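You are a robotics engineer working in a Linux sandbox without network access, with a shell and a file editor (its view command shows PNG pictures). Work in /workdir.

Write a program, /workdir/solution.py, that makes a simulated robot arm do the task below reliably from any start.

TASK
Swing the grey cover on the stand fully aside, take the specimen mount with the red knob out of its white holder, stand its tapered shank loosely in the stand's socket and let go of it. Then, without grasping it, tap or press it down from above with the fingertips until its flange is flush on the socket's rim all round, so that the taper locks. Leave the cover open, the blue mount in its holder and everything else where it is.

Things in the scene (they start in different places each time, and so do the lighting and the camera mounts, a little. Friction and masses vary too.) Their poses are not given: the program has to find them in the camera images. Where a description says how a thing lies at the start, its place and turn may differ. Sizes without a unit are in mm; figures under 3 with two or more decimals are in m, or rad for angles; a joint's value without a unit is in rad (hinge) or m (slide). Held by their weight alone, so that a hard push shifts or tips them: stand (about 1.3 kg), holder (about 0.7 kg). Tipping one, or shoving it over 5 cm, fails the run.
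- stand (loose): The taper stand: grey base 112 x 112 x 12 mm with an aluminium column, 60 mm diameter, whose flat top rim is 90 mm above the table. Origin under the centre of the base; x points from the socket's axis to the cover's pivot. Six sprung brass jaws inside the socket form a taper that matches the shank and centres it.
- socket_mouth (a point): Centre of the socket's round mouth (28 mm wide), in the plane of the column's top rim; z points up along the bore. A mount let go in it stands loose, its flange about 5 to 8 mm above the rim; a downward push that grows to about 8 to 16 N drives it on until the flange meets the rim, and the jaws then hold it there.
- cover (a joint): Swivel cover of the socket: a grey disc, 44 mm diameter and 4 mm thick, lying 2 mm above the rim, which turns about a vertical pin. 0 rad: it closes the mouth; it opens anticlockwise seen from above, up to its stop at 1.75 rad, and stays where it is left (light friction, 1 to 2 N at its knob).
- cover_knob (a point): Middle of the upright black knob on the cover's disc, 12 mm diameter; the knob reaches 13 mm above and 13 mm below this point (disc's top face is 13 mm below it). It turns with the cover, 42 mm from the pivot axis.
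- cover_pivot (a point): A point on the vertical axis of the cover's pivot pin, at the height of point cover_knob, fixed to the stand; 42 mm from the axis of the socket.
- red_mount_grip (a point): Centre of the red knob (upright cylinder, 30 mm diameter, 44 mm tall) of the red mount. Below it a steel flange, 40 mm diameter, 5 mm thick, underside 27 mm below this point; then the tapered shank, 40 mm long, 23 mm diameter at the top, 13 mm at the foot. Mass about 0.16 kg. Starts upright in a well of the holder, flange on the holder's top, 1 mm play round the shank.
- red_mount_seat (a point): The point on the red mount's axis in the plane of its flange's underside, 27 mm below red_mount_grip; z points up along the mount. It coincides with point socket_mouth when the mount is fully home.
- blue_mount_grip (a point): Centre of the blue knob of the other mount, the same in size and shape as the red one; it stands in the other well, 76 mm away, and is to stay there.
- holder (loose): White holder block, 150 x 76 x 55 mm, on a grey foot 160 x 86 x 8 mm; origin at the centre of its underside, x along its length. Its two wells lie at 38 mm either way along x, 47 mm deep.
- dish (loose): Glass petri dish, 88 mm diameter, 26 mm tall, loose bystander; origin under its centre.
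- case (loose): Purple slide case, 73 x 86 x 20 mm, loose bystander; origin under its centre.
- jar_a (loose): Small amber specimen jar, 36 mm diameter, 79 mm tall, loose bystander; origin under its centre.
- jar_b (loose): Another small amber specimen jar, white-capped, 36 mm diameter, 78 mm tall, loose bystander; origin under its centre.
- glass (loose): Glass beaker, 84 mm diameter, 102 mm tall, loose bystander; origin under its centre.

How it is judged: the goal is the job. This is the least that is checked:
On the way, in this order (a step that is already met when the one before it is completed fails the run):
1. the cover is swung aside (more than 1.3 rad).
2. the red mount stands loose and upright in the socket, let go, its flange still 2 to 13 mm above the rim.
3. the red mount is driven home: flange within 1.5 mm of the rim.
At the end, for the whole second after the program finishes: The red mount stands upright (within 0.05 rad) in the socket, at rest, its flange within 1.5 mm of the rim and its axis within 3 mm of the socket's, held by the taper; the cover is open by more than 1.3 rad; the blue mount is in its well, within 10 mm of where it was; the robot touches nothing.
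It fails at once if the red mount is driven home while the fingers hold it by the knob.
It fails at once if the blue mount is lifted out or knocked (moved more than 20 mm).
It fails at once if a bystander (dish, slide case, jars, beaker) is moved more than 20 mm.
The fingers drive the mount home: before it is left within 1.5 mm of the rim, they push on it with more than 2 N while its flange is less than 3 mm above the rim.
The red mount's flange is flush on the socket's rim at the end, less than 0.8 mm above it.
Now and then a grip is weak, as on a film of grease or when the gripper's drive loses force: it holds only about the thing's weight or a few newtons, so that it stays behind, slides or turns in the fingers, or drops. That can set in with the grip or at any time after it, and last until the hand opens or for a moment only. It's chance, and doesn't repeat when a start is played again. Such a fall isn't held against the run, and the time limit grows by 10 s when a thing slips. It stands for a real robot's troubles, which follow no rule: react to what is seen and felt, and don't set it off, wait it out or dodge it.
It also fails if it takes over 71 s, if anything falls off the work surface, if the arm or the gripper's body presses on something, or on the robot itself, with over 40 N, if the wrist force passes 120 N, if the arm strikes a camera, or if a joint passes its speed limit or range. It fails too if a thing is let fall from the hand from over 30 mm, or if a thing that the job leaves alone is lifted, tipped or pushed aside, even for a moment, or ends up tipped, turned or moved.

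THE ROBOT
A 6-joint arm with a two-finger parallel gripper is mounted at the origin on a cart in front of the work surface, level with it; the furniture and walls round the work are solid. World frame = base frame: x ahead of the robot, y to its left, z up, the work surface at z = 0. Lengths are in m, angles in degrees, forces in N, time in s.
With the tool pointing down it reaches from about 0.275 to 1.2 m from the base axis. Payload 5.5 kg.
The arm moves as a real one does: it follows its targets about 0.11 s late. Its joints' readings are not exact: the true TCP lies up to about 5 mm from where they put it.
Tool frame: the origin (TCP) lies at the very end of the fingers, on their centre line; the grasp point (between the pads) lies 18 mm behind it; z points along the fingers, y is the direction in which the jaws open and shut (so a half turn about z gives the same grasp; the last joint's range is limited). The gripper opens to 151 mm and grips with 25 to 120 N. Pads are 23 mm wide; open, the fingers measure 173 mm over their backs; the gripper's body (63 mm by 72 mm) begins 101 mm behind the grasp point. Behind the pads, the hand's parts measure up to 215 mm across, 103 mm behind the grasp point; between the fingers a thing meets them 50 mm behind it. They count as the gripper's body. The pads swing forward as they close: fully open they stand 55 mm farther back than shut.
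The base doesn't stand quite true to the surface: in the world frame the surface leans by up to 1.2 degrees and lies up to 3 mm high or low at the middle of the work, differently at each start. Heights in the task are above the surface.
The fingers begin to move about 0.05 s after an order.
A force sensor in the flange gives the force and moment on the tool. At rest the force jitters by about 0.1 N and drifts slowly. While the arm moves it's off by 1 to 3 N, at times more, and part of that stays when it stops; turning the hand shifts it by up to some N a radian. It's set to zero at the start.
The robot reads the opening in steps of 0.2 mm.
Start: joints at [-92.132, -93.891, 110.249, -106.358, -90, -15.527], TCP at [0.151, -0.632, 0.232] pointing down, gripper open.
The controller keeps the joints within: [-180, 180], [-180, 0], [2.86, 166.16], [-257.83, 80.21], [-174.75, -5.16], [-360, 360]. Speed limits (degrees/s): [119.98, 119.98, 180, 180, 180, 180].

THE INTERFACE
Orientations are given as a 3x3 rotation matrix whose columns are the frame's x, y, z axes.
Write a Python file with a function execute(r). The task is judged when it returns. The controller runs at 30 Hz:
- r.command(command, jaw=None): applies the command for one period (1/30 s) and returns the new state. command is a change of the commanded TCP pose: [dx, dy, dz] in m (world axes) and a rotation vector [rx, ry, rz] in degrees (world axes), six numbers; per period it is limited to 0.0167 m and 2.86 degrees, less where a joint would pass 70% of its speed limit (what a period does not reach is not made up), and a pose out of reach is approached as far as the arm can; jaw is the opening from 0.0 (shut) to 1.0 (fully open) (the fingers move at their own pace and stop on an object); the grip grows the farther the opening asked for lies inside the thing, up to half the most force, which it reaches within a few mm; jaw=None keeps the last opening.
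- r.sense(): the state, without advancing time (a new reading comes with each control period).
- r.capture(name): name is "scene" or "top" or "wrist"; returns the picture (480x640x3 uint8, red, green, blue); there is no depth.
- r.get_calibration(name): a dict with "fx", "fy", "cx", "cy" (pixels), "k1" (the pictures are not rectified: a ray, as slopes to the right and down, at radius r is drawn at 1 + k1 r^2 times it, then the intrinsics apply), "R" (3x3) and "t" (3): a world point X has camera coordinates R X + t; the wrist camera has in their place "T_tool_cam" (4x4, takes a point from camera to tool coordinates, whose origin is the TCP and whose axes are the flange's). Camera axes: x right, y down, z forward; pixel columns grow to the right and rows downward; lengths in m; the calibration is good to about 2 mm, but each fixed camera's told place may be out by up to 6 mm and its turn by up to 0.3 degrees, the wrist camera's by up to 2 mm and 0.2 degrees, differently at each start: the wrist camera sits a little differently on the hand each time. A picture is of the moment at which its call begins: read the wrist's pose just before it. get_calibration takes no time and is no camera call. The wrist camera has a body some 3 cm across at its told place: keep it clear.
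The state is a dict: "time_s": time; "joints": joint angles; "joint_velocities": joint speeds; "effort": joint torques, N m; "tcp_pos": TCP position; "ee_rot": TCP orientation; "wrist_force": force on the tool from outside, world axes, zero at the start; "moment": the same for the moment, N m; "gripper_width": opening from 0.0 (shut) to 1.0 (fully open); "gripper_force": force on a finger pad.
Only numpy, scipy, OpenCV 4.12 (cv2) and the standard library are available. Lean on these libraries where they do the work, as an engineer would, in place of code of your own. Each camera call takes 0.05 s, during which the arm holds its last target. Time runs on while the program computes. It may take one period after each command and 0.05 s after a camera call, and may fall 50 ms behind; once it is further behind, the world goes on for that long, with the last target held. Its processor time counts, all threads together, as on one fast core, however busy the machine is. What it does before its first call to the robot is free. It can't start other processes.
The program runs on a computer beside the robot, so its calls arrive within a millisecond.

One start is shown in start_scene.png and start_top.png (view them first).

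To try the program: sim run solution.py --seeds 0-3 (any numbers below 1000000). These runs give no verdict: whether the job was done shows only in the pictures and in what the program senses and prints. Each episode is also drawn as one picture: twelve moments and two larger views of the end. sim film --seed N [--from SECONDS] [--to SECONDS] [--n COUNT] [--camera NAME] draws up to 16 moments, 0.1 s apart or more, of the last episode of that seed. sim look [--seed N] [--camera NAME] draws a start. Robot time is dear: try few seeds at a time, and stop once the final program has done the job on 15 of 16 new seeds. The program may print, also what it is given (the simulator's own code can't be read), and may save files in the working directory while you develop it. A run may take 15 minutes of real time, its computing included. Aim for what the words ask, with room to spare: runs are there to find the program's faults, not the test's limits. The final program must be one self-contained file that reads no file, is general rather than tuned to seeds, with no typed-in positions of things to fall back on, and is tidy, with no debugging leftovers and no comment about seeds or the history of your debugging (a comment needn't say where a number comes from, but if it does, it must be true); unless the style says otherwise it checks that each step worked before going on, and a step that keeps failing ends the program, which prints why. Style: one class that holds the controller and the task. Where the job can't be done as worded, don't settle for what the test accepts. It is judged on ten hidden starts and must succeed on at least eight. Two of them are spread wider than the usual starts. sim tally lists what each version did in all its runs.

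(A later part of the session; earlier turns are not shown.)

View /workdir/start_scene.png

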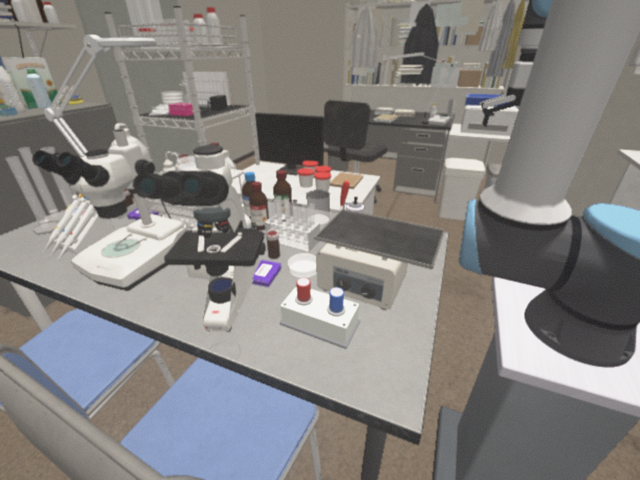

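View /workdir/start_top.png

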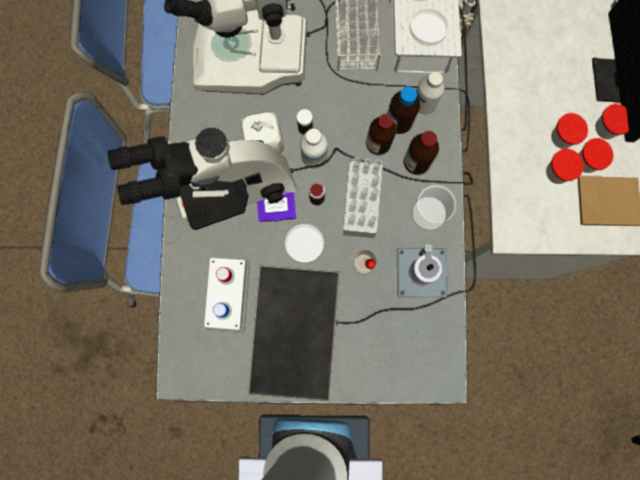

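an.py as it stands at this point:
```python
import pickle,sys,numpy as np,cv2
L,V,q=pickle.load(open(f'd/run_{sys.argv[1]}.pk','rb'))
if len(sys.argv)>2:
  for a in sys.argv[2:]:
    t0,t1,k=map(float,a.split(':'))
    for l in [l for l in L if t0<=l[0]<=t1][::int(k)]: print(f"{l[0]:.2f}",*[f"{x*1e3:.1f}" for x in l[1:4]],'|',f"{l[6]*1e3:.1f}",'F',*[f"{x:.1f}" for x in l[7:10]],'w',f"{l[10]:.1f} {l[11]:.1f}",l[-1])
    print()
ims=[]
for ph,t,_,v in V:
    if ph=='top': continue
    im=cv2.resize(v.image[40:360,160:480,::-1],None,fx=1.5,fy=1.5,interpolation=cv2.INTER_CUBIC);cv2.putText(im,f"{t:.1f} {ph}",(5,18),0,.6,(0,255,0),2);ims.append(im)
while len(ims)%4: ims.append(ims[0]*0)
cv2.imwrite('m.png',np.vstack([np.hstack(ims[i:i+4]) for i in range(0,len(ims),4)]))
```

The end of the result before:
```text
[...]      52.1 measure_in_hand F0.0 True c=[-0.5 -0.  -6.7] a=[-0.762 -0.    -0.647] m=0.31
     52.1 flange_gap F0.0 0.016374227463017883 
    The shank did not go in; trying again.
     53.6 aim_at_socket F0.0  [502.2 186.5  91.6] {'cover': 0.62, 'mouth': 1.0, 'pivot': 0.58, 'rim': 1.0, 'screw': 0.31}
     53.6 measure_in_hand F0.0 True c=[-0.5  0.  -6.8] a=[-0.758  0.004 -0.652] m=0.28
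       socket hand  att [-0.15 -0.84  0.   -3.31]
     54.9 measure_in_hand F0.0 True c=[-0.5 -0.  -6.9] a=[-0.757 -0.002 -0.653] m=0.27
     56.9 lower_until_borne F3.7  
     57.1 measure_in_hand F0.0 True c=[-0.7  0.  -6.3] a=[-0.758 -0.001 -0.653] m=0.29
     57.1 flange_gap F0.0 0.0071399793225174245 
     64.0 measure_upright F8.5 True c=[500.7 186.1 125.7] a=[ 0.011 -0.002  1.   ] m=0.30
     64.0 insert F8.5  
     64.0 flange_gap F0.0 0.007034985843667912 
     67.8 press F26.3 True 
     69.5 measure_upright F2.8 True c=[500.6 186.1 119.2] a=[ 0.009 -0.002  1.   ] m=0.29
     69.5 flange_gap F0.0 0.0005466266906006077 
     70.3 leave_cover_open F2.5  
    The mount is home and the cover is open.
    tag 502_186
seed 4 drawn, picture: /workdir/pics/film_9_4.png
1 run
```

```bash
cd /workdir; python3 an.py 502_186 30.6:32.8:2 42.3:44.3:2 50.8:52.2:2 ; sim film --seed 4 --from 23.5 --to 64 --n 16
```

View /workdir/m.png

```text
30.60 524.8 -3.0 184.6 | 183.2 F 0.4 0.2 -0.0 w 46.0 0.0 pick
30.67 524.7 -4.0 183.7 | 182.6 F 0.3 0.6 -0.5 w 46.0 0.0 pick
30.73 524.7 -4.8 183.0 | 182.3 F 0.3 0.6 -0.1 w 46.0 0.0 pick
30.80 524.7 -5.3 182.5 | 182.1 F 0.3 0.3 0.0 w 46.0 0.0 pick
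30.87 524.6 -5.6 182.2 | 182.1 F 0.2 0.4 -0.2 w 46.0 0.0 pick
30.93 524.6 -5.7 182.1 | 182.1 F 0.3 0.4 -0.6 w 46.0 0.0 pick
31.00 524.6 -5.7 182.1 | 182.1 F -0.1 0.2 -0.5 w 44.7 0.0 pick
31.07 524.7 -5.7 182.1 | 182.1 F 0.1 0.3 -0.6 w 40.9 0.0 pick
31.13 524.7 -5.7 182.1 | 182.1 F 0.2 0.4 -0.5 w 37.0 0.0 pick
31.20 524.7 -5.7 182.1 | 182.1 F 0.1 0.2 -0.5 w 33.0 0.0 pick
31.27 524.7 -5.7 182.1 | 182.1 F -0.4 1.1 2.2 w 29.0 13.9 pick
31.33 524.8 -5.8 182.4 | 182.1 F -0.5 0.7 5.1 w 26.6 61.1 pick
31.40 524.9 -5.8 182.4 | 182.1 F -0.1 -0.1 2.8 w 26.6 60.8 pick
31.47 524.9 -5.8 182.5 | 182.1 F -0.1 0.0 3.0 w 26.6 60.8 pick
31.53 524.9 -5.8 182.4 | 182.1 F -0.1 0.4 -0.6 w 28.3 30.4 pick
31.65 524.7 -5.7 182.2 | 182.5 F 0.4 0.2 0.0 w 29.7 5.3 pick
31.72 524.6 -5.7 182.4 | 184.7 F -0.1 0.3 -1.1 w 29.7 5.0 pick
31.78 524.5 -5.7 183.7 | 188.6 F -0.0 0.3 -1.8 w 29.7 4.7 pick
31.85 524.5 -5.7 186.7 | 193.4 F 0.7 -0.1 -1.3 w 29.7 4.1 pick
31.92 524.5 -5.7 190.9 | 198.3 F -0.0 -0.1 -1.4 w 29.7 3.1 pick
31.98 524.6 -5.7 195.7 | 202.7 F 0.4 -0.2 -0.6 w 29.2 3.3 pick
32.05 524.8 -5.7 200.4 | 205.9 F 0.1 0.6 3.0 w 26.6 4.8 pick
32.12 525.0 -5.8 204.4 | 207.1 F -0.5 1.0 5.2 w 21.5 5.2 pick
32.18 525.3 -5.8 206.9 | 207.1 F 0.3 1.4 8.6 w 15.5 5.7 pick
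32.25 525.3 -5.8 207.8 | 207.1 F 0.2 1.1 7.3 w 13.7 5.1 pick
32.32 525.3 -5.8 207.9 | 207.1 F 0.5 1.2 7.0 w 13.3 5.0 pick
32.38 525.3 -5.8 207.9 | 207.1 F 0.4 1.3 6.9 w 13.3 5.0 pick
32.45 525.3 -5.8 207.9 | 207.1 F 0.5 1.5 7.0 w 13.3 5.0 pick
32.52 525.3 -5.8 207.9 | 207.1 F 0.5 1.5 6.9 w 13.3 5.0 pick
32.58 525.3 -5.8 207.9 | 207.1 F 0.6 1.5 7.0 w 13.3 5.0 pick
32.65 525.3 -5.8 207.9 | 206.6 F 0.2 1.6 7.2 w 13.3 5.1 pick
32.72 525.3 -5.8 207.7 | 205.1 F 0.3 1.9 10.2 w 13.3 6.4 pick
32.78 525.6 -5.9 207.3 | 207.7 F -0.4 2.2 11.7 w 13.3 8.1 pick

42.33 527.5 -5.4 182.7 | 182.2 F 0.1 0.2 0.2 w 46.0 0.0 pick
42.39 527.4 -5.9 182.3 | 182.1 F -0.3 0.2 -0.2 w 46.0 0.0 pick
42.46 527.4 -6.0 182.2 | 182.1 F -0.0 0.2 0.1 w 46.0 0.0 pick
42.52 527.4 -6.1 182.1 | 182.1 F -0.0 0.1 0.1 w 46.0 0.0 pick
42.59 527.5 -6.1 182.1 | 182.1 F 0.1 0.1 0.1 w 42.9 0.0 pick
42.66 527.5 -6.1 182.1 | 182.1 F -0.1 -0.0 0.2 w 38.9 0.0 pick
42.73 527.5 -6.1 182.1 | 182.1 F 0.1 0.1 0.3 w 35.0 0.0 pick
42.79 527.5 -6.1 182.1 | 182.1 F 0.1 -0.0 0.1 w 31.0 0.0 pick
42.86 527.5 -6.1 182.3 | 182.1 F -0.1 1.2 4.5 w 27.7 38.0 pick
42.92 527.7 -6.2 182.4 | 182.1 F -0.3 -0.3 3.4 w 26.6 60.8 pick
42.99 527.7 -6.2 182.5 | 182.1 F -0.1 -0.5 3.2 w 26.6 60.8 pick
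43.06 527.7 -6.2 182.5 | 182.1 F -0.1 -0.2 3.1 w 26.6 60.8 pick
43.12 527.7 -6.2 182.5 | 182.1 F -0.1 -0.3 3.2 w 26.6 60.8 pick
43.24 527.7 -6.2 182.5 | 183.4 F 0.4 -0.4 2.2 w 26.6 60.8 pick
43.31 527.4 -6.1 183.0 | 186.5 F -0.1 -0.1 -2.7 w 26.6 60.7 pick
43.38 527.2 -6.1 184.9 | 190.9 F 0.0 0.1 -2.1 w 26.6 60.7 pick
43.44 527.2 -6.1 188.6 | 195.9 F -0.3 -0.2 -2.2 w 26.6 60.7 pick
43.51 527.3 -6.1 193.1 | 200.7 F -0.5 -0.7 -2.5 w 26.6 60.7 pick
43.58 527.3 -6.1 197.9 | 204.5 F 0.5 -0.5 -1.7 w 26.6 60.7 pick
43.64 527.4 -6.1 202.2 | 206.8 F -0.4 0.1 -1.7 w 26.6 60.7 pick
43.71 527.5 -6.0 205.2 | 207.1 F 0.3 0.2 -1.6 w 26.6 60.7 pick
43.77 527.5 -6.0 206.6 | 207.1 F 0.3 -0.1 -2.1 w 26.6 60.7 pick
43.84 527.4 -6.0 207.0 | 207.1 F 0.1 -0.3 -2.0 w 26.6 60.7 pick
43.91 527.4 -6.1 207.0 | 207.1 F 0.3 -0.2 -2.4 w 26.6 60.7 pick
43.98 527.3 -6.1 207.0 | 207.1 F 0.1 -0.2 -2.3 w 26.6 60.7 pick
44.04 527.3 -6.1 207.0 | 207.1 F 0.1 -0.1 -2.1 w 26.6 60.7 pick
44.11 527.3 -6.1 207.0 | 207.1 F 0.2 -0.1 -2.3 w 26.6 60.7 pick
44.23 527.3 -6.1 207.0 | 207.9 F 0.2 -0.1 -2.4 w 26.6 60.7 carry
44.29 527.2 -6.1 207.5 | 213.1 F -0.3 0.2 -3.6 w 26.6 60.7 carry

50.88 507.4 185.0 163.5 | 163.6 F -0.1 0.1 -0.1 w 26.6 60.8 insert
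50.94 507.5 185.0 163.4 | 162.4 F -0.1 0.0 0.3 w 26.6 60.8 insert
51.01 507.5 185.0 162.6 | 160.2 F 0.3 -0.1 0.4 w 26.6 60.8 insert
51.08 507.5 185.1 161.0 | 157.2 F 0.1 -0.3 0.9 w 26.6 60.8 insert
51.14 507.5 185.1 158.5 | 153.6 F 0.3 -0.1 0.4 w 26.6 60.8 insert
51.21 507.4 185.0 155.2 | 149.7 F 0.1 0.3 -0.3 w 26.6 60.8 insert
51.27 507.4 185.0 151.6 | 145.8 F -0.4 0.7 0.6 w 26.6 60.8 insert
51.34 507.3 185.0 147.7 | 141.9 F -0.5 0.1 0.6 w 26.6 60.8 insert
51.41 507.2 184.9 143.7 | 138.3 F 0.1 0.3 0.3 w 26.6 60.7 insert
51.48 507.2 184.9 140.0 | 135.4 F -1.2 0.7 0.7 w 26.6 60.8 insert
51.54 507.1 184.9 136.7 | 133.1 F -2.0 0.6 0.7 w 26.6 60.9 insert
51.61 507.0 184.9 134.1 | 131.9 F -2.5 0.5 0.8 w 26.6 60.9 insert
51.67 506.9 184.9 132.3 | 131.4 F -3.1 0.8 0.9 w 26.6 60.9 lower_until_borne
51.74 506.9 184.9 131.5 | 130.8 F -3.4 0.8 1.3 w 26.6 61.0 lower_until_borne
51.81 506.8 184.9 130.7 | 130.1 F -3.6 0.6 2.0 w 26.6 60.9 lower_until_borne
51.88 506.7 184.9 130.2 | 130.7 F -3.1 1.3 1.4 w 26.6 61.1 lower_until_borne
51.94 506.6 185.0 130.2 | 130.7 F -2.9 1.4 0.9 w 26.6 61.1 lower_until_borne
52.01 506.5 185.0 130.2 | 130.7 F -2.6 1.2 0.2 w 26.6 61.1 insert
52.08 506.5 185.0 130.2 | 130.7 F -2.4 1.1 0.2 w 26.6 61.1 insert
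52.19 506.5 184.9 130.3 | 131.9 F -2.3 1.0 -0.1 w 26.6 61.1 insert

picture: /workdir/pics/part_0_4.png
```

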